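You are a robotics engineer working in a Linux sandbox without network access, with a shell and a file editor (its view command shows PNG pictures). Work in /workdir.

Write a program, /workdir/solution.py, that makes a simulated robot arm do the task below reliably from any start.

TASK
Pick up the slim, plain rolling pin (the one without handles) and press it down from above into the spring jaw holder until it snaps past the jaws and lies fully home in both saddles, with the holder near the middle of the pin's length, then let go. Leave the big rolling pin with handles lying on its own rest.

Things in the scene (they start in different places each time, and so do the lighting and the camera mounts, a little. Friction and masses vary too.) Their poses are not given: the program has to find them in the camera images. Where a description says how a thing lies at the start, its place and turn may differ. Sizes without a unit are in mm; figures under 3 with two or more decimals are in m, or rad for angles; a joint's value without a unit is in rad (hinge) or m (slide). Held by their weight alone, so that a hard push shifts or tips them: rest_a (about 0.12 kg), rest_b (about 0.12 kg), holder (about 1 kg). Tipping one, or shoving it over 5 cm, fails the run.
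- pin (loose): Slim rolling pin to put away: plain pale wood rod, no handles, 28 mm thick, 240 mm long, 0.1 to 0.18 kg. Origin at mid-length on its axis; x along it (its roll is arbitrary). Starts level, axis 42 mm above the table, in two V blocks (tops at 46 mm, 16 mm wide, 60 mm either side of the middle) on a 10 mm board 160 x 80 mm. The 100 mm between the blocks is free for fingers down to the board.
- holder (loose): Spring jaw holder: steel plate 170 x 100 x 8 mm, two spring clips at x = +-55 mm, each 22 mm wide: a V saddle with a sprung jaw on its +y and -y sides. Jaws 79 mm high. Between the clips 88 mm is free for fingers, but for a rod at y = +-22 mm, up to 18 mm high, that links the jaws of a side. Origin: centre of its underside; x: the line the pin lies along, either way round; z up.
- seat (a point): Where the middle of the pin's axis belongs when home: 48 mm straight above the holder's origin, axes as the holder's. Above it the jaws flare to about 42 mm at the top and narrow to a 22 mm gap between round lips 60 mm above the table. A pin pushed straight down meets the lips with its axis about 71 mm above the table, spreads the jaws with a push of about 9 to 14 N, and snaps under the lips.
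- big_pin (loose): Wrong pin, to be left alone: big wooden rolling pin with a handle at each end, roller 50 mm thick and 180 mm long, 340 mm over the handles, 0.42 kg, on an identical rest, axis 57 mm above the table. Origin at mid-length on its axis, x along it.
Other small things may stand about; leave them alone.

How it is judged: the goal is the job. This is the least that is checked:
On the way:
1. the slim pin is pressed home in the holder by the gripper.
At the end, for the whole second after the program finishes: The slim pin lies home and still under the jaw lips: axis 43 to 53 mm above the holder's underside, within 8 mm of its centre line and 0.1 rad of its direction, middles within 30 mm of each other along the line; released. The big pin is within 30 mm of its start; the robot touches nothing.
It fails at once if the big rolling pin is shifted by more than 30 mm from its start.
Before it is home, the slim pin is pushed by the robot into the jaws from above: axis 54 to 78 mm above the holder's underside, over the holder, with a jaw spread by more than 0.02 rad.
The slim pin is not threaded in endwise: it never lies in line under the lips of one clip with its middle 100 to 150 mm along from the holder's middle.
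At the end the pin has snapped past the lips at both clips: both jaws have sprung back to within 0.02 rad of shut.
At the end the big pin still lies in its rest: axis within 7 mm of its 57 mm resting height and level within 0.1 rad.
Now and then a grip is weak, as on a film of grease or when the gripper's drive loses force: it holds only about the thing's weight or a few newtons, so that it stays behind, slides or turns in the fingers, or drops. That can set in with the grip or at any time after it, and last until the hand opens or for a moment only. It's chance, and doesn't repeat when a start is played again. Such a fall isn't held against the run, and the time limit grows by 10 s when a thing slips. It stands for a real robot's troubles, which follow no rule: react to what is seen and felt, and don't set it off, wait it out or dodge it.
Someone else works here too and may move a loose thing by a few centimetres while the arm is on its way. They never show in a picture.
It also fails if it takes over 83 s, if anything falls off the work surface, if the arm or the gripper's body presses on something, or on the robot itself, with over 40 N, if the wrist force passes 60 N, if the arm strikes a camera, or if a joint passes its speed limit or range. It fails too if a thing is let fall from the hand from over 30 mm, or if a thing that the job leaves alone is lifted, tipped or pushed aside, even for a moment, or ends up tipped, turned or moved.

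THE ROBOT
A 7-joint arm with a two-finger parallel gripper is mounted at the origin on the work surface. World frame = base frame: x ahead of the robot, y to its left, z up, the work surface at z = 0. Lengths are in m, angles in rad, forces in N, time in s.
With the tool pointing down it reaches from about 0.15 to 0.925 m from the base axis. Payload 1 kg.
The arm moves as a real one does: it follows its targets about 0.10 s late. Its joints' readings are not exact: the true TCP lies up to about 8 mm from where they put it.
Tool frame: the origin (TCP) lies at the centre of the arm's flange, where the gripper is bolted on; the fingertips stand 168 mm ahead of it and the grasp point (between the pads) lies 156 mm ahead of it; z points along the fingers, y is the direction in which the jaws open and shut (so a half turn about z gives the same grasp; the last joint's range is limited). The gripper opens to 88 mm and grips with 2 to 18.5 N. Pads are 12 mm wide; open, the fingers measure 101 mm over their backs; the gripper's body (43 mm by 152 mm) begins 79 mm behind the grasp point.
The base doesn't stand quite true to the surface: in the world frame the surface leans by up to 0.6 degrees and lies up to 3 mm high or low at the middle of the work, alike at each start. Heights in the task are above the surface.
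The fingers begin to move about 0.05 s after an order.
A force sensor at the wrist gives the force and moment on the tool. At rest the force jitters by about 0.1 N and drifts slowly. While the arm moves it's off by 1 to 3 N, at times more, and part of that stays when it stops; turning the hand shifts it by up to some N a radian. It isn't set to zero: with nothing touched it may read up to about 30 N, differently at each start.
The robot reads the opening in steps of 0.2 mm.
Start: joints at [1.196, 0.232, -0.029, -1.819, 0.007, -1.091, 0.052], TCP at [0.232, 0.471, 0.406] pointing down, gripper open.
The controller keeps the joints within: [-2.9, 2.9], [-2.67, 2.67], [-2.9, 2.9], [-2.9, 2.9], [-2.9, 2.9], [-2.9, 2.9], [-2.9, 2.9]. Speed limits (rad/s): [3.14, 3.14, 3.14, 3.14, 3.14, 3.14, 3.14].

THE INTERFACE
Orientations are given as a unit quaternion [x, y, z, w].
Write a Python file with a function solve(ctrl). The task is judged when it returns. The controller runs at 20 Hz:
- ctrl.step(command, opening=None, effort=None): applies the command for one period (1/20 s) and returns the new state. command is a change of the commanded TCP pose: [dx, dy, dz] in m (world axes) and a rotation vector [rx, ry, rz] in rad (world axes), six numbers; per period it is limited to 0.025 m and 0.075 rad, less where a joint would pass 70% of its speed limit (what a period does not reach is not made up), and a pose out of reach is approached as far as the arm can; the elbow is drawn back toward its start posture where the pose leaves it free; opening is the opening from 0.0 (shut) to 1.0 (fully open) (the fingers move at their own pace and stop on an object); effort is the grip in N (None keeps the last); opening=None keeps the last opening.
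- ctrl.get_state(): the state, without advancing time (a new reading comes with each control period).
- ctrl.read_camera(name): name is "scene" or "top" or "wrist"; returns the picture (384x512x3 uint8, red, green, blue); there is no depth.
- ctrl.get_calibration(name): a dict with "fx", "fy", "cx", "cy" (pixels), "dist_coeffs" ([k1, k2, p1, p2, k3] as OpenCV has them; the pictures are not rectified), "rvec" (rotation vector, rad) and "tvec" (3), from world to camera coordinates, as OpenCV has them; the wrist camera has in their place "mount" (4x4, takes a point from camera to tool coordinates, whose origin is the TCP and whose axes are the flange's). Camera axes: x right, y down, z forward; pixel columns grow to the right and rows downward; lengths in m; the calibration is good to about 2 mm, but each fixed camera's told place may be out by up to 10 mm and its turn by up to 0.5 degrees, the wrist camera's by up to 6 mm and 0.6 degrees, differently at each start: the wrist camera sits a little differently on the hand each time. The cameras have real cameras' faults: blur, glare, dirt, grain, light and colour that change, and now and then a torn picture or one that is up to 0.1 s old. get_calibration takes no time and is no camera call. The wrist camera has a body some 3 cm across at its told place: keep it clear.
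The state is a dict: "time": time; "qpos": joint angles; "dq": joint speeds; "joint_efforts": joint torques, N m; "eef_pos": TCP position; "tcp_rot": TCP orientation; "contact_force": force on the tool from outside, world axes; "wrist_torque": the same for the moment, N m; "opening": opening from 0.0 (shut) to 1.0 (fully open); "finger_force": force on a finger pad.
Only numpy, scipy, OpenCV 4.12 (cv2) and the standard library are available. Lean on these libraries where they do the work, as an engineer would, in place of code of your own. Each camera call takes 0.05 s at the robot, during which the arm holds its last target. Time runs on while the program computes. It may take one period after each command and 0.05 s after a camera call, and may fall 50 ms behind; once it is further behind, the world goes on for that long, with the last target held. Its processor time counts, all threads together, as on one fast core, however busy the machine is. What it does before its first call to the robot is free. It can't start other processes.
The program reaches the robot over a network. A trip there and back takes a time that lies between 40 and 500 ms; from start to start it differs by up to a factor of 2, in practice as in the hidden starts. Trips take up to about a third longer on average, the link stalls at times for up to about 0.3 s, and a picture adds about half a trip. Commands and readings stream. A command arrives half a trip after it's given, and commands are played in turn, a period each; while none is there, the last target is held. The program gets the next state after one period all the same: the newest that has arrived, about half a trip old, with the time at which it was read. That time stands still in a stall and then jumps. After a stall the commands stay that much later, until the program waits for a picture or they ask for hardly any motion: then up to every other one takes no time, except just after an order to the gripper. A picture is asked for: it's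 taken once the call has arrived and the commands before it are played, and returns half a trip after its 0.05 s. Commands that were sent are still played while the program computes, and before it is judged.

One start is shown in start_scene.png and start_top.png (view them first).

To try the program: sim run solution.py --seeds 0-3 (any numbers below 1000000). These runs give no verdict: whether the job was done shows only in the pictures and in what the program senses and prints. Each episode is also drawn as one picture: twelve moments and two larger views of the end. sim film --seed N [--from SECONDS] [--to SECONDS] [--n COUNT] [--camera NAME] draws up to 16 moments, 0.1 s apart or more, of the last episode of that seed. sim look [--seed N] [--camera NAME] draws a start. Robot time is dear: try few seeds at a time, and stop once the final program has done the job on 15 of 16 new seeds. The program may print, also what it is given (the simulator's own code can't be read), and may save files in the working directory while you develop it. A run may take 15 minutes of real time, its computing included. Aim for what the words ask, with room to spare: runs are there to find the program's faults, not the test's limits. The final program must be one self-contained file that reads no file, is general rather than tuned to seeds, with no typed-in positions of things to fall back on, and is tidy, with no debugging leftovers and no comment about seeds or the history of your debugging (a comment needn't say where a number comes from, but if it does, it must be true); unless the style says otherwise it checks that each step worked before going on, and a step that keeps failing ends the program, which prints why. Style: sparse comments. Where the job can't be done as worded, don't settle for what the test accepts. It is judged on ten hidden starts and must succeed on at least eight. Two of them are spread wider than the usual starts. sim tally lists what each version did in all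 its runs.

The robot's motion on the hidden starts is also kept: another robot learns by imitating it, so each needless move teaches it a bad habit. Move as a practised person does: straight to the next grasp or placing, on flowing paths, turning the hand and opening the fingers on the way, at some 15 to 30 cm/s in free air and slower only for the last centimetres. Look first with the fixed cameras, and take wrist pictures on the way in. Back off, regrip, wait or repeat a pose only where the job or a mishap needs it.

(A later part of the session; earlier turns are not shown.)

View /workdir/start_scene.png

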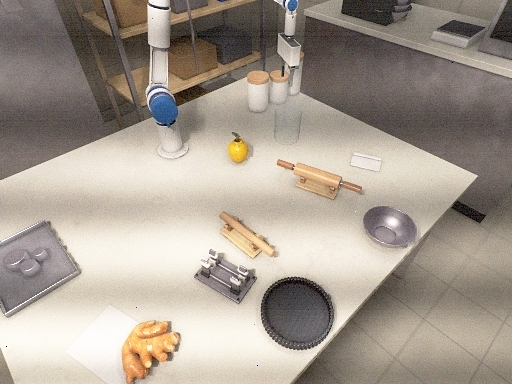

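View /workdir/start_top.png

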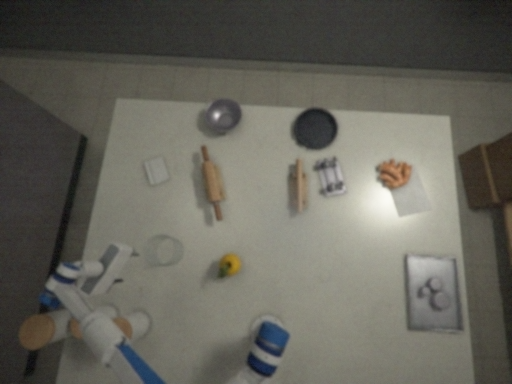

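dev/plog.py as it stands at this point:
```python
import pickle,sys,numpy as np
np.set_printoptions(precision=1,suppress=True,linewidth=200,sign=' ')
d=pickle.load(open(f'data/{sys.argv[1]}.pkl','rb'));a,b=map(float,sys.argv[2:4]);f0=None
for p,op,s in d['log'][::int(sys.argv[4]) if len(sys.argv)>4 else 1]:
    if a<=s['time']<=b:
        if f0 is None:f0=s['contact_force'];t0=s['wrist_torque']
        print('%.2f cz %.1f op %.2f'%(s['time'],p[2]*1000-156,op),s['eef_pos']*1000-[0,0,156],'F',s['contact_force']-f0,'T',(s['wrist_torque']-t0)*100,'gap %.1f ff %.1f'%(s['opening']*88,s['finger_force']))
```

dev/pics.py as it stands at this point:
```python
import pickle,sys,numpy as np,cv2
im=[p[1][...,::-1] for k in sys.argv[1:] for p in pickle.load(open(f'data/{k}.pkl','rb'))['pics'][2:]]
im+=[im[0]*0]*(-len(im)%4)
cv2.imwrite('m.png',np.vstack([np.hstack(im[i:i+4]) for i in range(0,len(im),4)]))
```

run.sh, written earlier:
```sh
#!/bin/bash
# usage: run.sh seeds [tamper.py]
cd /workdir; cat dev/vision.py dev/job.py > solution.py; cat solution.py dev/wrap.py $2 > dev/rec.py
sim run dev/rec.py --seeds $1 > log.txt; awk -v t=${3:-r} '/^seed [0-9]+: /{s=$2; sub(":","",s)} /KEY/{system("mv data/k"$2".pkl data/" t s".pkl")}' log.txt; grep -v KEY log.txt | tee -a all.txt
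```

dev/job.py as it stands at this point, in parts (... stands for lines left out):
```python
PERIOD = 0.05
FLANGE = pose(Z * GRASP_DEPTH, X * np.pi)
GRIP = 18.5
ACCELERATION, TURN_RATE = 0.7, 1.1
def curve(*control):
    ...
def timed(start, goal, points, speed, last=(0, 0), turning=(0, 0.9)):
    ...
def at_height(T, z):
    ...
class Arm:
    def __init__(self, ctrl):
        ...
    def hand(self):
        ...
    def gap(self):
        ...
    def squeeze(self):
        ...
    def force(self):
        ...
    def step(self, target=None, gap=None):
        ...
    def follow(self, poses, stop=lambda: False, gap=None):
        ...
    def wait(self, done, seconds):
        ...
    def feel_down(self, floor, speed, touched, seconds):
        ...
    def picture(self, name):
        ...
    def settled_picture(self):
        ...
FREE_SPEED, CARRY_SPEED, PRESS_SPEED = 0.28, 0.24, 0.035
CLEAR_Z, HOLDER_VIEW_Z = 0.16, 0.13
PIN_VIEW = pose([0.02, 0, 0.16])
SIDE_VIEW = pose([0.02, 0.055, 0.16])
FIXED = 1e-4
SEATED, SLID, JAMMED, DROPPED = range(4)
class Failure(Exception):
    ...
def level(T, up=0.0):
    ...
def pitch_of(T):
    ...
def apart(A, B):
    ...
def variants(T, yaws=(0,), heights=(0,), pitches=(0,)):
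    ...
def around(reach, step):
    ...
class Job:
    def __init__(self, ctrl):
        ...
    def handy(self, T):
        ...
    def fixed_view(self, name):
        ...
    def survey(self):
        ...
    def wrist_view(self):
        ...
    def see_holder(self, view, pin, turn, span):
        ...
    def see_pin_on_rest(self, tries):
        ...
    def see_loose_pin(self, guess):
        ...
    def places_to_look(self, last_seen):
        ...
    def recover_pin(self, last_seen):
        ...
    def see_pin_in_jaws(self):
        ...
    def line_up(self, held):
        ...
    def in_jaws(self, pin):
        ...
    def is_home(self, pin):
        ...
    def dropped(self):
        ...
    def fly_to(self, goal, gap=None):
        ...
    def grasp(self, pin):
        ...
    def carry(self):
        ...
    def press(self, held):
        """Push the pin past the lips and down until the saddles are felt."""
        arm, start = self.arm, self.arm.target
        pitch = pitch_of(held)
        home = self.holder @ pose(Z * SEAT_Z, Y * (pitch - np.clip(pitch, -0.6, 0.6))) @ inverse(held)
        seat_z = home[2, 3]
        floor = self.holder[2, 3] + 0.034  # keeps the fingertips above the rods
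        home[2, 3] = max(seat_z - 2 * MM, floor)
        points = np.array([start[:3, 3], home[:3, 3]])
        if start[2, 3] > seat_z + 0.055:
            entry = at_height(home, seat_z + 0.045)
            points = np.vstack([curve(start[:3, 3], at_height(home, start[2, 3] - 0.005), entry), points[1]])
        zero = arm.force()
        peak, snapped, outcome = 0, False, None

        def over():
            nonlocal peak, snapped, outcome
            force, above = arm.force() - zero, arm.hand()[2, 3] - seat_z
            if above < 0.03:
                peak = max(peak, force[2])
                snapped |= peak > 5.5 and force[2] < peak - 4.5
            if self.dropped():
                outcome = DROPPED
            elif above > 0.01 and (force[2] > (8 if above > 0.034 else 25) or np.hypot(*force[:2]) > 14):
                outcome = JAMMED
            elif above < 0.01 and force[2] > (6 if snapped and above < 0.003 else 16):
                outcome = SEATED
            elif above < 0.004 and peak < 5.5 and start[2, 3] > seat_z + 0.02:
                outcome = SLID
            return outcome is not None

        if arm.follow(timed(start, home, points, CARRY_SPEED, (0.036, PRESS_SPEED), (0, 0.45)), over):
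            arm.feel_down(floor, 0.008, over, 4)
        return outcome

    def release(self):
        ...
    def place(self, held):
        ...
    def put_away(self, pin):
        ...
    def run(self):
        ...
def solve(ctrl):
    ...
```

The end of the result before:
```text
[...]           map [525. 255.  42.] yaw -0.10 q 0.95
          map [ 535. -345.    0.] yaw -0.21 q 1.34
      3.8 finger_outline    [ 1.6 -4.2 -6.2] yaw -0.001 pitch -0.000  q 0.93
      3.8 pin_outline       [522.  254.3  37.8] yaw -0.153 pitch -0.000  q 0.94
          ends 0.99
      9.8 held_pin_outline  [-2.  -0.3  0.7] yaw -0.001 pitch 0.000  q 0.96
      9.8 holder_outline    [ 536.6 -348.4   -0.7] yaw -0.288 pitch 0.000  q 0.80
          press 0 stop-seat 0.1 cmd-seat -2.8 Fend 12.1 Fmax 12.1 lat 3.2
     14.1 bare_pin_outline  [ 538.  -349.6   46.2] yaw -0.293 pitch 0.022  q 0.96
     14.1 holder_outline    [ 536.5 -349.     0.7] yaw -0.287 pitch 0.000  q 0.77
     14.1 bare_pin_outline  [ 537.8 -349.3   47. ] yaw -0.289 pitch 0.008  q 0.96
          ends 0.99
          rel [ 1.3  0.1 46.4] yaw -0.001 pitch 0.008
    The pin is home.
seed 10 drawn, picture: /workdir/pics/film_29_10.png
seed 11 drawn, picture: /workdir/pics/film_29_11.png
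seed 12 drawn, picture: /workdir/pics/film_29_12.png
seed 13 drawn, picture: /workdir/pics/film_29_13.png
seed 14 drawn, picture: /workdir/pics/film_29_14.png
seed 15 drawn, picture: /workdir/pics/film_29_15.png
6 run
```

```bash
cd /workdir; python3 dev/plog.py r11 11 13.4 2; cat > dev/speed.py <<'E'
import pickle,sys,numpy as np
d=pickle.load(open(f'data/{sys.argv[1]}.pkl','rb'));L=[s for _,_,s in d['log']]
t=np.array([s['time'] for s in L]);P=np.array([s['eef_pos'] for s in L]);T=np.arange(0,t[-1],.2)
Q=np.array([np.interp(T,t,c) for c in P.T]).T
print(' '.join('%d'%v for v in np.linalg.norm(np.diff(Q,axis=0),axis=1)*500))
E
python3 dev/speed.py r11; python3 dev/speed.py r12
```

View /workdir/pics/film_29_11.png

```text
11.02 cz 79.8 op 0.00 [ 390.5 -320.3  125.5] F [ 0.  0.  0.] T [ 0.  0.  0.] gap 27.3 ff 18.5
11.12 cz 75.1 op 0.00 [ 392.5 -320.   122.5] F [-0.3  0.2  0.1] T [ 0.1  2.4  1.2] gap 27.3 ff 18.5
11.22 cz 71.6 op 0.00 [ 397.2 -320.2  113.4] F [ 0.2  0.   1.2] T [ 0.3 -1.3  1. ] gap 27.3 ff 18.5
11.30 cz 68.1 op 0.00 [ 399.9 -320.2  100.8] F [ 0.9  0.7 -0.1] T [-1.2 -4.   2.4] gap 27.3 ff 18.5
11.42 cz 64.6 op 0.00 [ 400.1 -319.8   84.1] F [-1.   0.1 -0.7] T [-0.6 -0.8  0.7] gap 27.3 ff 18.5
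11.50 cz 61.1 op 0.00 [ 399.8 -319.8   77.6] F [-0.   0.5 -0.2] T [-0.4  0.3  1.5] gap 27.3 ff 18.5
11.62 cz 57.6 op 0.00 [ 399.9 -320.1   73.5] F [ 0.3  0.6 -0. ] T [-1.4 -0.6  0.6] gap 27.3 ff 18.5
11.70 cz 54.1 op 0.00 [ 400.  -320.1   71. ] F [ 0.8  0.6  0.3] T [ 6.8 -4.3 -3.4] gap 27.3 ff 18.5
11.82 cz 50.6 op 0.00 [ 400.5 -320.    67.9] F [-0.2  2.   8.1] T [31.9 14.8 -5.6] gap 27.3 ff 18.5
11.92 cz 47.1 op 0.00 [ 400.8 -320.5   65.1] F [-0.2  2.1  7.6] T [26.4  4.1 -5.3] gap 27.3 ff 18.5
12.02 cz 43.6 op 0.00 [ 401.  -320.4   61.5] F [ 0.9  1.7  6. ] T [18.9 -6.3 -6.4] gap 27.3 ff 18.5
12.12 cz 41.3 op 0.00 [ 400.9 -320.1   57.1] F [ 1.5  1.1  3.2] T [  6.7 -17.1  -7.6] gap 27.3 ff 18.5
12.22 cz 41.1 op 0.00 [ 400.3 -319.8   52.6] F [ 1.   0.5  1.1] T [  4.9 -10.5  -1.9] gap 27.3 ff 18.5
12.32 cz 41.1 op 0.00 [ 399.4 -319.5   47.9] F [ 1.1  0.2 -2.1] T [ -1.5 -10.9  -2.6] gap 27.3 ff 18.5
12.42 cz 41.1 op 0.00 [ 399.2 -319.6   45.9] F [-2.3  4.9 19.9] T [81.8 45.1 -0.8] gap 27.3 ff 18.5
12.53 cz 41.1 op 0.68 [ 399.8 -320.8   45.9] F [-3.3  4.5 25.1] T [ 79.4  50.6   1.7] gap 27.3 ff 18.5
12.61 cz 41.1 op 0.68 [ 400.  -321.2   45.8] F [-3.   4.8 26.9] T [ 85.8  56.3   1.9] gap 27.3 ff 18.5
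12.72 cz 41.1 op 0.68 [ 400.3 -321.5   45.8] F [-3.4  5.3 29.5] T [ 91.   62.2   2.2] gap 27.3 ff 18.5
12.82 cz 41.1 op 0.68 [ 400.4 -321.7   45.8] F [-3.3  5.1 29.2] T [ 89.4  63.6   2.7] gap 27.3 ff 18.5
12.89 cz 41.1 op 0.68 [ 400.2 -321.    43.3] F [ 0.3  0.2  1.8] T [-1.2 -0.3  1.9] gap 33.6 ff 0.0
13.00 cz 42.4 op 1.00 [ 399.4 -320.1   41.3] F [-0.   0.2  1.7] T [-1.1 -0.8  1.9] gap 52.0 ff 0.0
13.11 cz 49.4 op 1.00 [ 399.5 -320.1   41.1] F [ 0.2  0.4  1.9] T [-0.4 -0.5  1. ] gap 59.2 ff 0.0
13.21 cz 63.4 op 1.00 [ 399.7 -320.1   41. ] F [ 0.2  0.4  1.7] T [-1.1 -0.2  1.4] gap 59.8 ff 0.0
13.32 cz 84.3 op 1.00 [ 399.7 -320.    40.7] F [ 0.1  0.4  1.7] T [-0.8  0.5  0.6] gap 60.0 ff 0.0
0 0 0 0 0 0 0 0 0 5 18 23 19 18 18 22 26 8 3 3 3 0 0 6 20 26 18 7 2 0 0 0 2 13 22 21 24 24 24 23 23 24 24 24 24 23 23 24 19 3 3 3 3 0 0 6 14 6 2 3 4 3 0 0 2 0 0 3 16 26 26
0 0 0 0 0 0 0 0 1 14 25 28 27 27 26 14 27 27 22 4 4 4 2 0 3 16 26 21 10 4 0 0 0 1 11 22 20 23 23 23 14 2 2 2 0 0 5 14 5 3 2 4 4 0 0 2 0 2 15 26 26
```

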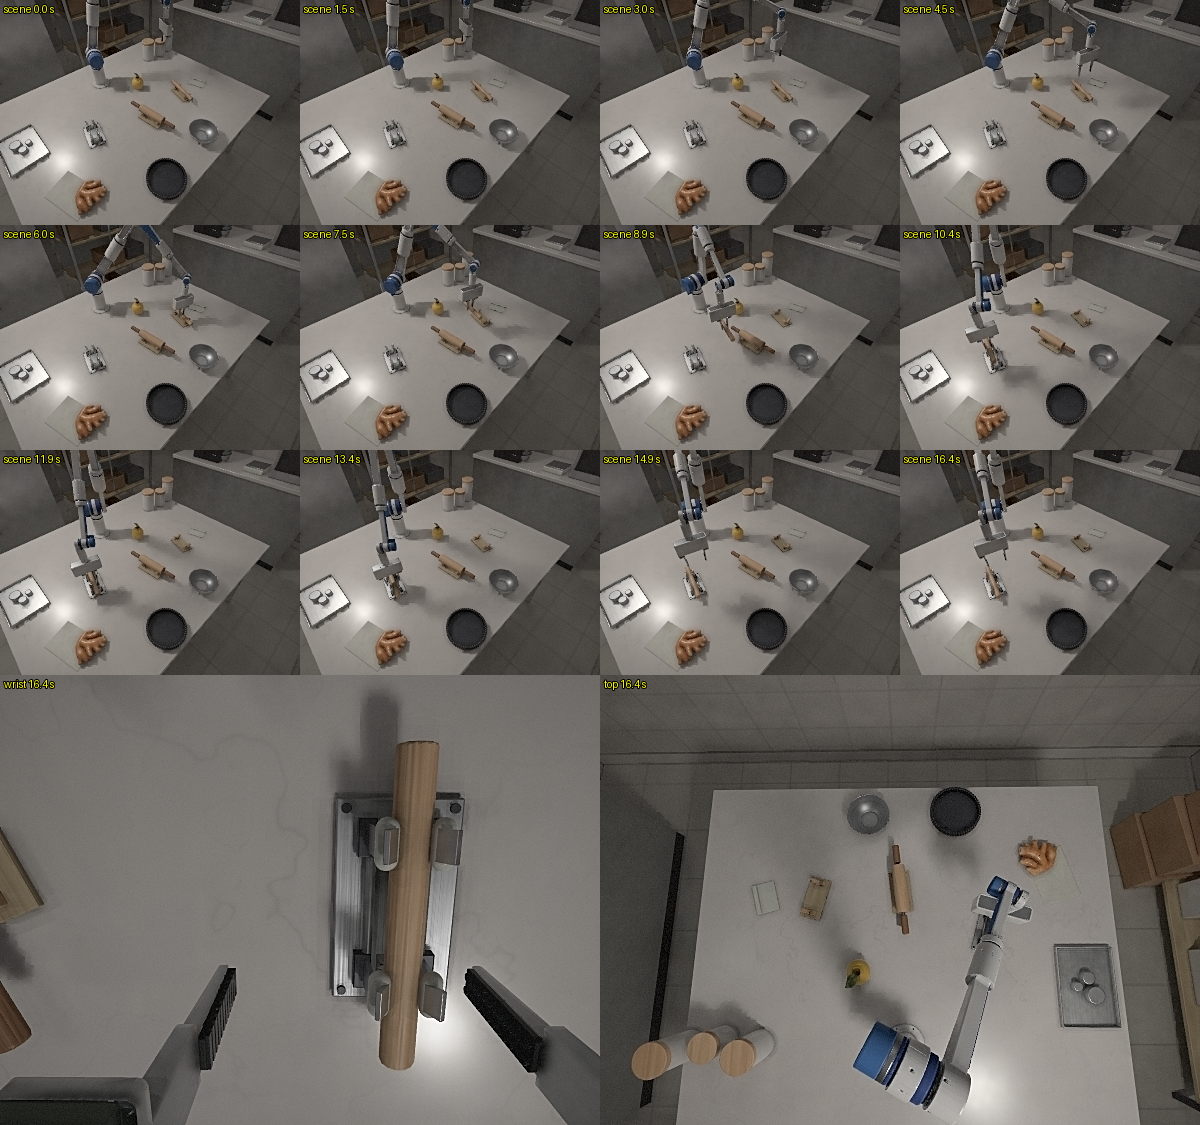

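```bash
cd /workdir; sed -i 's/home\[2, 3\] = max(seat_z - 2 \* MM, floor)/home[2, 3] = max(seat_z, floor)/; s/snapped and above < 0.003/snapped and above < 0.004/; s/elif above < 0.004 and peak/elif above < 0.005 and peak/' dev/job.py
cat > dev/drop.py <<'E'
_T=dict(done=False,n=0)
def _tamper(s,opening,effort):
    j=_now[0]
    if j is None or j.rest is None: return opening,effort
    fr=(hash(tuple(j.ctrl.get_calibration('top')['tvec']))%97)/97*.95+.03
    if not _T['done'] and s.op==0 and j.arm.target[2,3]>.1 and apart(j.arm.target,j.rest)>fr*apart(j.rest,j.holder):
        _T['done']=True;print('TAMPER drop at %.2f t=%.1f'%(fr,j.arm.states[-1]['time']));_T['n']=4;return .36,effort
    if _T['n']:
        _T['n']-=1
        if not _T['n']: return 0,effort
    return opening,effort
E
cat > dev/weak.py <<'E'
_T=dict(s=0)
def _tamper(s,opening,effort):
    j=_now[0]
    if j is None or j.rest is None: return opening,effort
    if _T['s']==0 and s.op==0 and apart(j.arm.target,j.holder)<.03: _T['s']=1;print('TAMPER weak')
    if _T['s']==1 and s.op>0: _T['s']=2
    return opening,(2 if _T['s']==1 else effort)
E
./run.sh 16 dev/weak.py w | grep -v map; ./run.sh 17-20 dev/drop.py d
```

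```text
seed 16: ran (16.35 s, 0.81 s of it while the program computed)
  peaks (forces smoothed over 0.04 s; joint_speed as a share of its limit): {'wrist_N': 7.11, 'joint_speed': 0.34}; upsets: ['holder was moved 20 mm at 2.5 s']
  printed:
      4.2 finger_outline    [-2.3  0.2 -6. ] yaw 0.001 pitch 0.000  q 0.92
      4.2 pin_outline       [669.5  88.3  37.9] yaw 0.471 pitch 0.000  q 0.89
          ends 0.99
    TAMPER weak
      8.4 held_pin_outline  [-1.  -0.   2.3] yaw -0.002 pitch 0.000  q 0.89
      8.4 holder_outline    [557.2 285.3  -2.7] yaw -0.101 pitch -0.001  q 0.69
          press 1 stop-seat 4.2 cmd-seat 0.0 Fend 5.1 Fmax 5.6 lat 1.8
    The fingers slid down past the pin, which lies on the lips.
          rel [-0.  0. 71.] yaw 0.000 pitch -0.000
          press 0 stop-seat 0.6 cmd-seat -1.6 Fend 5.9 Fmax 7.0 lat 3.8
     14.9 bare_pin_outline  [556.9 284.   43.2] yaw -0.105 pitch 0.013  q 0.96
     14.9 holder_outline    [555.9 283.8  -3.8] yaw -0.102 pitch 0.000  q 0.75
     14.9 bare_pin_outline  [556.8 283.9  43.1] yaw -0.103 pitch 0.010  q 0.95
          ends 0.99
          rel [ 0.8  0.2 46.9] yaw -0.002 pitch 0.010
    The pin is home.
seed 16 drawn, picture: /workdir/pics/film_30_16.png
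1 run
seed 17: ran (24.99 s, 1.14 s of it while the program computed)
  peaks (forces smoothed over 0.04 s; joint_speed as a share of its limit): {'wrist_N': 14.1, 'joint_speed': 0.19}
  printed:
          map [525.  20.  57.] yaw 0.10 q 0.91
          map [535. 255.  42.] yaw 0.10 q 0.93
          map [ 635. -250.    0.] yaw -0.10 q 1.53
      3.6 finger_outline    [ 4.2  0.1 -6.5] yaw 0.002 pitch -0.000  q 0.90
      3.6 pin_outline       [540.5 254.1  36.8] yaw 0.117 pitch 0.000  q 0.96
          ends 0.98
    TAMPER drop at 0.58 t=7.3
    The pin slipped from the fingers.
          map [ 620. -195.   42.] yaw 0.00 q 0.94
     11.0 bare_pin_outline  [ 600.2 -187.9    6.6] yaw -0.067 pitch 0.063  q 0.99
     12.6 bare_pin_outline  [ 600.2 -185.5   15. ] yaw -0.051 pitch -0.025  q 0.88
     12.6 bare_pin_outline  [ 600.2 -185.5   15. ] yaw -0.051 pitch -0.025  q 0.90
          ends 0.91
     19.4 held_pin_outline  [ -2.2  -0.3 -10.3] yaw 0.003 pitch 0.000  q 0.99
     19.4 holder_outline    [ 628.6 -253.8   -1.4] yaw -0.101 pitch 0.000  q 0.81
          press 0 stop-seat 0.8 cmd-seat -1.2 Fend 10.0 Fmax 10.0 lat 3.0
     23.5 bare_pin_outline  [ 627.7 -255.4   46. ] yaw -0.110 pitch 0.007  q 0.95
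     23.5 holder_outline    [ 628.2 -255.3   -0.3] yaw -0.112 pitch -0.000  q 0.78
     23.5 bare_pin_outline  [ 627.8 -255.4   45.8] yaw -0.112 pitch 0.010  q 0.95
          ends 0.97
          rel [-0.4 -0.1 46.1] yaw 0.001 pitch 0.010
    The pin is home.
seed 18: ran (35.87 s, 1.18 s of it while the program computed)
  peaks (forces smoothed over 0.04 s; joint_speed as a share of its limit): {'wrist_N': 21.81, 'joint_speed': 0.21}; upsets: ['holder was moved 35 mm at 8.6 s']
  printed:
          map [585.  25.  57.] yaw 0.10 q 0.95
          map [490. 285.  42.] yaw -0.10 q 0.93
          map [ 435. -305.    0.] yaw -0.21 q 1.50
      4.0 finger_outline    [-2.7  2.1 -6.7] yaw 0.001 pitch 0.000  q 0.90
      4.0 pin_outline       [483.8 282.3  37. ] yaw -0.124 pitch -0.000  q 0.86
          ends 0.99
    TAMPER drop at 0.66 t=8.1
    The pin slipped from the fingers.
          map [ 465. -225.   42.] yaw -0.21 q 0.96
     11.8 bare_pin_outline  [ 425.7 -220.5   19.3] yaw -0.212 pitch -0.085  q 0.95
     13.5 bare_pin_outline  [ 427.2 -222.8   12. ] yaw -0.230 pitch -0.008  q 0.86
     13.5 bare_pin_outline  [ 427.2 -222.8   12. ] yaw -0.230 pitch -0.008  q 0.99
          ends 0.98
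     20.5 held_pin_outline  [  0.1  -0.3 -10.1] yaw -0.002 pitch -0.000  q 0.98
     20.5 holder_outline    [ 457.5 -297.3   -3.6] yaw -0.260 pitch 0.000  q 0.71
          press 0 stop-seat -2.3 cmd-seat -6.2 Fend 8.8 Fmax 8.8 lat 3.1
     25.5 bare_pin_outline  [ 489.6 -305.5   47.6] yaw -0.250 pitch 0.103  q 0.84
     25.5 holder_outline    [ 460.  -299.8   -2.3] yaw -0.222 pitch 0.000  q 0.76
     25.5 bare_pin_outline  [ 479.5 -304.2   43.6] yaw -0.222 pitch -0.014  q 0.94
          ends 0.49
          rel [20.  -0.  45.9] yaw -0.001 pitch -0.014
          press None stop-seat -2.0 cmd-seat -6.1 Fend 13.0 Fmax 13.1 lat 3.9
     34.3 bare_pin_outline  [ 464.1 -303.3   44.5] yaw -0.231 pitch 0.023  q 0.94
     34.3 holder_outline    [ 458.3 -302.2   -2.1] yaw -0.222 pitch 0.000  q 0.77
     34.3 bare_pin_outline  [ 463.8 -303.2   45.2] yaw -0.225 pitch 0.006  q 0.92
          ends 0.98
          rel [ 5.6  0.2 47.3] yaw -0.003 pitch 0.006
    The pin is home.
seed 19: ran (32.57 s, 1.47 s of it while the program computed)
  peaks (forces smoothed over 0.04 s; joint_speed as a share of its limit): {'wrist_N': 34.2, 'joint_speed': 0.2}
  printed:
          map [ 525. -255.   57.] yaw 0.10 q 0.94
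          map [625. 245.  42.] yaw -0.31 q 0.91
          map [610.  25.   0.] yaw -0.31 q 1.13
      4.1 finger_outline    [-0.8 -1.9 -2.4] yaw 0.001 pitch 0.000  q 0.87
      4.1 pin_outline       [626.1 241.7  37.2] yaw -0.369 pitch -0.000  q 0.90
          ends 0.99
    TAMPER drop at 0.77 t=7.3
    The pin slipped from the fingers.
          map [675. 160.  42.] yaw -0.21 q 0.69
     11.3 bare_pin_outline  [667.5 184.2   7. ] yaw -0.284 pitch 0.023  q 0.90
     12.9 bare_pin_outline  [667.8 184.5   8.5] yaw -0.282 pitch 0.010  q 0.90
     12.9 bare_pin_outline  [667.8 184.5   8.5] yaw -0.282 pitch 0.010  q 0.92
          ends 0.98
    The fingers did not get hold of the pin.
          map [675. 160.  42.] yaw -0.21 q 0.76
     17.9 bare_pin_outline  [665.9 180.    5.8] yaw -0.283 pitch 0.032  q 0.99
     19.4 bare_pin_outline  [666.3 180.2   7.6] yaw -0.280 pitch 0.013  q 0.99
     19.4 bare_pin_outline  [666.3 180.2   7.6] yaw -0.280 pitch 0.013  q 0.93
          ends 0.76
     27.0 held_pin_outline  [ 1.4 -0.3 -1.1] yaw -0.000 pitch -0.000  q 0.88
     27.0 holder_outline    [614.1   3.1  -2.4] yaw -0.277 pitch -0.000  q 0.87
          press 0 stop-seat 1.3 cmd-seat -0.8 Fend 11.6 Fmax 11.6 lat 3.4
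     31.1 bare_pin_outline  [612.8   3.1  42.4] yaw -0.280 pitch 0.016  q 0.95
     31.1 holder_outline    [613.4   2.9  -3.7] yaw -0.276 pitch 0.000  q 0.80
     31.1 bare_pin_outline  [612.7   3.2  42.9] yaw -0.277 pitch 0.008  q 0.94
          ends 0.99
          rel [-0.8  0.  46.6] yaw -0.001 pitch 0.008
    The pin is home.
seed 20: ran (27.43 s, 1.15 s of it while the program computed)
  peaks (forces smoothed over 0.04 s; joint_speed as a share of its limit): {'wrist_N': 14.1, 'joint_speed': 0.19}; upsets: ['holder was moved 26 mm at 8.0 s']
  printed:
          map [525. -25.  57.] yaw -0.31 q 0.81
          map [490. 295.  42.] yaw 0.21 q 0.91
          map [ 545. -325.    0.] yaw 0.00 q 1.41
      3.6 finger_outline    [ 1.   1.5 -5.1] yaw -0.003 pitch 0.000  q 0.91
      3.6 pin_outline       [488.4 296.5  37.3] yaw 0.226 pitch 0.000  q 0.92
          ends 0.99
    TAMPER drop at 0.96 t=8.6
    The pin slipped from the fingers.
          map [ 535. -285.   42.] yaw 0.00 q 0.79
     12.2 bare_pin_outline  [ 547.6 -301.1   68. ] yaw 0.003 pitch 0.017  q 0.95
     13.7 bare_pin_outline  [ 548.2 -299.8   71.2] yaw 0.008 pitch -0.007  q 0.94
     13.7 bare_pin_outline  [ 548.2 -299.8   71.2] yaw 0.008 pitch -0.007  q 0.97
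          ends 0.99
          rel [ 3.2 25.2 75.9] yaw 0.008 pitch -0.007
     20.8 held_pin_outline  [-1.  -0.4 -2.4] yaw 0.000 pitch 0.000  q 1.00
     20.8 holder_outline    [ 515.  -300.2    1.1] yaw 0.003 pitch 0.000  q 0.79
          press 0 stop-seat -3.1 cmd-seat -7.0 Fend 7.7 Fmax 8.7 lat 2.3
     25.9 bare_pin_outline  [ 515.7 -300.5   47.2] yaw 0.003 pitch -0.002  q 0.93
     25.9 holder_outline    [ 514.1 -301.2   -3. ] yaw -0.001 pitch 0.001  q 0.80
     25.9 bare_pin_outline  [ 516.  -301.    45.3] yaw -0.002 pitch 0.020  q 0.91
          ends 0.99
          rel [ 2.   0.2 48.3] yaw -0.001 pitch 0.020
    The pin is home.
seed 17 drawn, picture: /workdir/pics/film_34_17.png
seed 18 drawn, picture: /workdir/pics/film_34_18.png
seed 19 drawn, picture: /workdir/pics/film_34_19.png
seed 20 drawn, picture: /workdir/pics/film_34_20.png
4 run
```

View /workdir/pics/film_34_19.png

```bash
cd /workdir; python3 dev/plog.py d19 13.6 16.4 2; echo; python3 dev/plog.py d17 14.6 18.6 3; echo;  python3 dev/plog.py d18 27 33 4; python3 dev/pics.py d17 d18 d19 d20; python3 -c "
import cv2;i=cv2.imread('m.png');cv2.imwrite('m.png',cv2.resize(i,None,fx=.7,fy=.7,interpolation=cv2.INTER_AREA))"
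```

View /workdir/m.png

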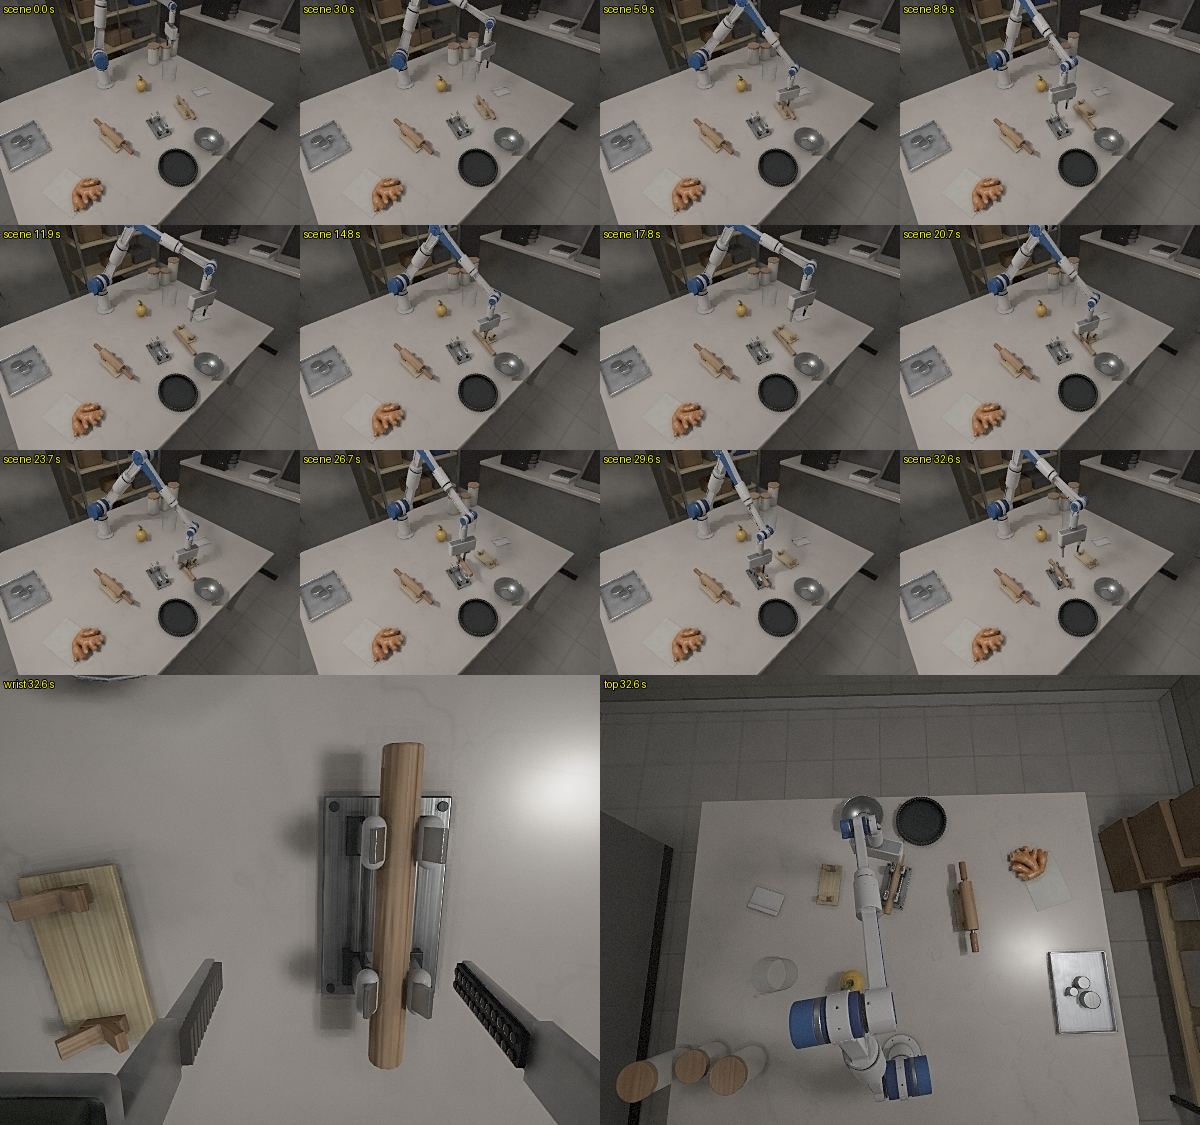

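```text
13.66 cz 57.7 op 0.52 [ 677.7  180.   118.2] F [ 0.  0.  0.] T [ 0.  0.  0.] gap 45.9 ff 0.0
13.76 cz 50.3 op 0.52 [ 673.7  181.2   93.2] F [-0.4  0.7 -1.6] T [-0.2  0.  -1. ] gap 45.9 ff 0.0
13.85 cz 43.9 op 0.52 [ 671.   182.3   74. ] F [ 0.1  0.5 -1.5] T [ 0.3  0.7 -1.6] gap 45.9 ff 0.0
13.96 cz 41.6 op 0.52 [ 669.6  183.1   59.3] F [-0.2  0.8 -1.3] T [-0.5 -0.4 -0.4] gap 45.9 ff 0.0
14.05 cz 57.7 op 0.52 [ 670.6  184.    56.5] F [-4.3 -0.2 17.8] T [ 39.8  75.7  12.8] gap 45.9 ff 7.4
14.15 cz 57.7 op 0.00 [ 672.3  185.2   56. ] F [-7.6 -0.4 30.3] T [  68.3  123.1   22. ] gap 45.9 ff 12.0
14.23 cz 57.7 op 0.00 [ 673.3  185.8   55.8] F [-8.1 -0.5 32.9] T [  79.4  129.6   25.3] gap 45.9 ff 12.8
14.35 cz 57.7 op 0.00 [ 671.8  185.2   55.7] F [-0.6 -0.3 -0.7] T [ 0.1  2.9 -1.7] gap 45.7 ff 0.0
14.46 cz 57.7 op 0.00 [ 669.5  184.4   56.5] F [-0.2  0.3 -1. ] T [-0.  -0.3 -1. ] gap 31.6 ff 0.0
14.56 cz 57.7 op 0.00 [ 669.2  184.3   56.5] F [-0.3  0.1 -1.1] T [-1.4 -0.5 -1.1] gap 13.7 ff 0.0
14.65 cz 57.7 op 0.68 [ 669.2  184.3   56.5] F [-0.5  0.4 -1. ] T [-0.2 -1.4 -0.5] gap 2.2 ff 0.0
14.75 cz 57.7 op 0.68 [ 669.1  184.4   56.8] F [-0.7  0.4 -1. ] T [ 0.4 -0.7 -1.1] gap 0.4 ff 0.0
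14.79 cz 57.7 op 0.68 [ 669.1  184.3   57. ] F [-0.4  0.1 -0.8] T [-0.7 -0.4 -1.6] gap 0.4 ff 0.0
14.95 cz 57.7 op 0.68 [ 669.2  184.    57.7] F [-0.4  0.7 -0.9] T [-1.9 -0.6 -0.4] gap 13.4 ff 0.0
15.06 cz 57.7 op 0.68 [ 669.3  183.8   57.9] F [-0.2  0.5 -1.1] T [-1.2 -0.1 -1.5] gap 32.9 ff 0.0
15.14 cz 59.0 op 1.00 [ 669.3  183.7   57.9] F [-0.1  0.6 -1. ] T [-1.  -1.3 -1.5] gap 48.3 ff 0.0
15.25 cz 66.0 op 1.00 [ 669.3  183.5   58. ] F [-0.2  0.4 -0.8] T [-4.3 -0.1 -1.9] gap 58.7 ff 0.1
15.36 cz 80.0 op 1.00 [ 669.4  183.3   58. ] F [-0.2  0.1 -1. ] T [-3.2  1.9 -0.3] gap 59.8 ff 0.1
15.46 cz 101.0 op 1.00 [ 669.4  183.5   58. ] F [-0.1  0.1 -1.2] T [-5.7 -1.5 -1. ] gap 62.2 ff 0.1
15.56 cz 126.6 op 1.00 [ 669.   183.6   59.2] F [-0.1  0.6 -1.1] T [-1.8 -0.2 -0.3] gap 77.4 ff 0.0
15.64 cz 148.0 op 1.00 [ 668.5  183.7   63.7] F [ 0.   0.8 -1.3] T [-0.1 -0.6 -0.4] gap 86.0 ff 0.0
15.75 cz 161.8 op 1.00 [ 669.   183.7   77.7] F [ 0.6 -0.1 -0.2] T [-0.9 -0.8 -1.1] gap 87.8 ff 0.0
15.84 cz 167.7 op 1.00 [ 670.   183.6   96.3] F [ 0.1  1.7 -0.6] T [-1.2 -0.6 -1.4] gap 88.0 ff 0.0
15.95 cz 168.5 op 1.00 [ 671.9  183.2  123.3] F [-0.6 -0.3 -0.6] T [-0.4 -0.2  0.1] gap 88.0 ff 0.0

14.68 cz 40.3 op 0.52 [ 596.3 -185.5   44.1] F [ 0.  0.  0.] T [ 0.  0.  0.] gap 45.9 ff 0.0
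14.79 cz 38.6 op 0.52 [ 596.3 -185.4   42.4] F [-0.1  0.4 -0.8] T [ 1.5 -1.1  0.8] gap 45.9 ff 0.0
15.00 cz 37.7 op 0.52 [ 596.3 -185.5   40.8] F [-0.   0.2 -0.4] T [ 0.7 -1.  -0.4] gap 45.9 ff 0.0
15.15 cz 36.6 op 0.52 [ 596.3 -185.5   40.2] F [ 0.1  0.2 -0.2] T [ 0.  -0.8  0.7] gap 45.9 ff 0.0
15.30 cz 35.1 op 0.52 [ 596.3 -185.4   38.4] F [-0.3 -0.1 -0.3] T [ 0.6 -1.   0.7] gap 45.9 ff 0.0
15.43 cz 33.3 op 0.52 [ 596.2 -185.4   37. ] F [ 0.3  0.1 -0.4] T [ 2.1 -0.8  1.7] gap 45.9 ff 0.0
15.59 cz 32.3 op 0.52 [ 596.3 -185.5   35.9] F [-0.   0.2 -0.3] T [ 1.5 -0.5 -0.3] gap 45.9 ff 0.0
15.75 cz 30.6 op 0.52 [ 596.3 -185.4   34. ] F [ 0.   0.3  0. ] T [ 0.3 -1.7  0.6] gap 45.9 ff 0.0
15.89 cz 29.3 op 0.52 [ 596.3 -185.4   32.9] F [ 0.1  0.4 -0.1] T [ 0.1 -0.1 -0.3] gap 45.9 ff 0.0
16.05 cz 28.2 op 0.52 [ 596.3 -185.5   31.5] F [-0.4  0.2 -0.1] T [ 0.1 -1.9 -1. ] gap 45.9 ff 0.0
16.18 cz 26.6 op 0.52 [ 596.2 -185.4   30. ] F [-0.3  0.3 -0. ] T [-0.7 -1.6  0.2] gap 45.9 ff 0.0
16.34 cz 25.2 op 0.52 [ 596.3 -185.5   28.8] F [ 0.1  0.1 -0.2] T [-0.3  0.2  0.4] gap 45.9 ff 0.0
16.49 cz 23.8 op 0.52 [ 596.3 -185.5   27.3] F [ 0.5  0.  -0.4] T [-0.4  1.3  2.2] gap 45.9 ff 0.0
16.64 cz 22.3 op 0.52 [ 596.3 -185.4   25.9] F [ 0.1  0.2 -0.1] T [ 0.  -0.3  0. ] gap 45.9 ff 0.0
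16.79 cz 21.2 op 0.52 [ 596.3 -185.5   24.7] F [ 0.2 -0.1 -0.1] T [-0.3 -0.1  0.8] gap 45.9 ff 0.0
16.93 cz 19.6 op 0.52 [ 596.3 -185.5   23.3] F [-0.3  0.7  3. ] T [  0.1  11.2   0. ] gap 45.9 ff 1.6
17.08 cz 24.2 op 0.52 [ 596.3 -185.5   23.2] F [-2.6  1.9  7.7] T [ 9.9 49.8 -6.7] gap 45.9 ff 3.8
17.25 cz 24.2 op 0.00 [ 596.6 -185.6   23. ] F [-3.2  2.4 12.7] T [ 9.5 57.2 -7.9] gap 45.9 ff 6.5
17.40 cz 24.2 op 0.00 [ 596.7 -185.6   23.3] F [-0.1  0.2  2.9] T [-6.3 -1.2 -0.3] gap 45.9 ff 1.7
17.54 cz 24.2 op 0.00 [ 596.2 -185.8   23.4] F [-0.2  0.2  0.4] T [-24.5   2.3  -7.2] gap 27.5 ff 14.5
17.70 cz 25.6 op 0.00 [ 596.2 -185.6   23.4] F [-0.1  0.3 -0.4] T [-6.9 -5.7 -1.5] gap 27.3 ff 18.6
17.85 cz 38.7 op 0.00 [ 596.1 -185.2   23.5] F [-0.2  0.3 -1.3] T [ 0.4 -2.5 -1.3] gap 27.3 ff 18.5
17.98 cz 67.2 op 0.00 [ 595.9 -185.1   24.2] F [ 0.2  0.6 -1.8] T [ 0.5 -1.4 -0.6] gap 27.3 ff 18.5
18.14 cz 103.1 op 0.00 [ 594.9 -184.9   32.3] F [ 1.1 -0.5 -2. ] T [ 2.5  0.8  0.3] gap 27.3 ff 18.5
18.30 cz 137.0 op 0.00 [ 595.6 -185.1   58.7] F [-0.4  0.3 -1.6] T [ 0.6 -1.1  0. ] gap 27.3 ff 18.5
18.46 cz 152.6 op 0.00 [ 596.  -185.2   96. ] F [ 0.8 -0.4 -1.9] T [ 2.   0.2  1.3] gap 27.3 ff 18.5
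18.60 cz 145.8 op 0.00 [ 597.8 -187.8  129.4] F [ 0.1  0.8 -1. ] T [ 3.5  1.5  0.3] gap 27.3 ff 18.5

27.12 cz 43.6 op 0.00 [ 479.6 -304.4   46.3] F [ 0.  0.  0.] T [ 0.  0.  0.] gap 80.4 ff 0.0
27.32 cz 43.6 op 0.00 [ 479.6 -304.3   44.2] F [-0.4 -0.2  0.2] T [-1.   0.   1.2] gap 46.4 ff 0.0
27.52 cz 43.7 op 0.00 [ 479.8 -303.9   44. ] F [ 0.2  0.1  0.3] T [ 5.6 -2.9 -4.7] gap 27.3 ff 18.5
27.73 cz 44.4 op 0.00 [ 479.8 -303.9   44. ] F [ 0.6  0.4  0. ] T [11.  -5.4 -4.8] gap 27.3 ff 18.5
27.93 cz 45.2 op 0.00 [ 479.3 -303.7   43.9] F [ 1.3  0.1  1.3] T [ -0.4 -20.6  -8.3] gap 27.3 ff 18.5
28.12 cz 45.7 op 0.00 [ 473.4 -302.5   44. ] F [-0.2 -0.4 -0.1] T [-5.6 -8.2 -3.8] gap 27.3 ff 18.5
28.29 cz 44.5 op 0.00 [ 466.9 -300.9   44.5] F [ 0.3  0.  -1.8] T [ 0.9 -8.7 -0.7] gap 27.3 ff 18.5
28.52 cz 42.9 op 0.00 [ 461.6 -299.7   45. ] F [ 0.5  0.  -5. ] T [  0.3 -15.4  -0.4] gap 27.3 ff 18.5
28.73 cz 41.3 op 0.00 [ 461.6 -299.8   44.9] F [-1.1  0.8 -3.1] T [15.8  9.3 -1.5] gap 27.3 ff 18.5
28.93 cz 40.6 op 0.00 [ 462.  -300.2   44.1] F [-0.6  1.1  0.7] T [18.8 -3.1  0.6] gap 27.3 ff 18.5
29.12 cz 39.8 op 0.00 [ 462.4 -300.6   43.7] F [-2.2  2.1  9. ] T [ 40.9  32.9   0.6] gap 27.3 ff 18.5
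29.32 cz 39.7 op 0.00 [ 462.6 -300.9   43.7] F [-2.7  2.4 12.5] T [47.3 41.3 -1.7] gap 27.3 ff 18.5
29.52 cz 39.7 op 0.00 [ 462.8 -301.2   43.7] F [-2.7  2.7 13.1] T [ 46.9  42.3   0.3] gap 27.3 ff 18.5
29.72 cz 39.7 op 0.00 [ 462.8 -301.3   43.7] F [-2.5  2.3 13.1] T [46.3 43.6 -0.4] gap 27.3 ff 18.5
29.92 cz 39.7 op 0.00 [ 462.8 -301.2   43.7] F [-2.8  2.7 13. ] T [46.2 42.8 -1. ] gap 27.3 ff 18.5
30.11 cz 39.7 op 0.00 [ 462.9 -301.3   43.7] F [-2.7  2.4 13.1] T [46.2 43.2 -0.6] gap 27.3 ff 18.5
30.30 cz 39.7 op 0.00 [ 462.9 -301.3   43.7] F [-2.6  2.6 13.1] T [ 45.8  44.4   0.3] gap 27.3 ff 18.5
30.51 cz 39.7 op 0.00 [ 462.9 -301.2   43.7] F [-2.6  2.6 13.1] T [45.5 43.4 -0.2] gap 27.3 ff 18.5
30.72 cz 39.7 op 0.00 [ 462.9 -301.3   43.7] F [-2.7  2.6 13.1] T [46.5 43.9 -1.8] gap 27.3 ff 18.5
30.93 cz 39.7 op 0.00 [ 462.9 -301.2   43.7] F [-2.8  2.5 13.1] T [45.9 45.  -1. ] gap 27.3 ff 18.5
31.12 cz 39.7 op 0.00 [ 462.9 -301.2   43.7] F [-2.6  2.6 13.3] T [ 46.4  43.3   0.9] gap 27.3 ff 18.5
31.32 cz 39.7 op 0.00 [ 462.9 -301.2   43.7] F [-2.7  2.5 12.8] T [46.7 43.7 -1. ] gap 27.3 ff 18.5
31.52 cz 39.7 op 0.00 [ 462.8 -301.2   43.7] F [-2.6  2.8 13.2] T [ 47.6  42.7   0.1] gap 27.3 ff 18.5
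31.71 cz 39.7 op 0.00 [ 462.9 -301.2   43.7] F [-2.5  2.7 13.2] T [47.9 44.1 -0.7] gap 27.3 ff 18.5
31.91 cz 39.7 op 0.00 [ 462.8 -301.2   43.7] F [-2.6  2.5 13.3] T [47.9 43.  -1.7] gap 27.3 ff 18.5
32.12 cz 39.7 op 0.00 [ 462.9 -301.2   43.7] F [-2.6  2.7 13.2] T [47.8 43.3 -0.8] gap 27.3 ff 18.5
32.33 cz 39.7 op 0.68 [ 462.9 -301.2   43.7] F [-2.6  2.6 13.1] T [48.1 44.4 -0.8] gap 27.3 ff 18.5
32.51 cz 39.7 op 0.68 [ 462.9 -301.2   43.7] F [-2.5  2.6 13.2] T [47.7 43.2 -2. ] gap 27.3 ff 18.5
32.69 cz 43.6 op 1.00 [ 462.5 -301.5   40.9] F [-0.4  0.2  0.5] T [ 0.5 -0.7  1.1] gap 53.3 ff 0.0
32.92 cz 71.6 op 1.00 [ 461.8 -301.3   40.2] F [-0.3  0.2  0.4] T [-0.1 -1.1 -0.7] gap 60.7 ff 0.0
```

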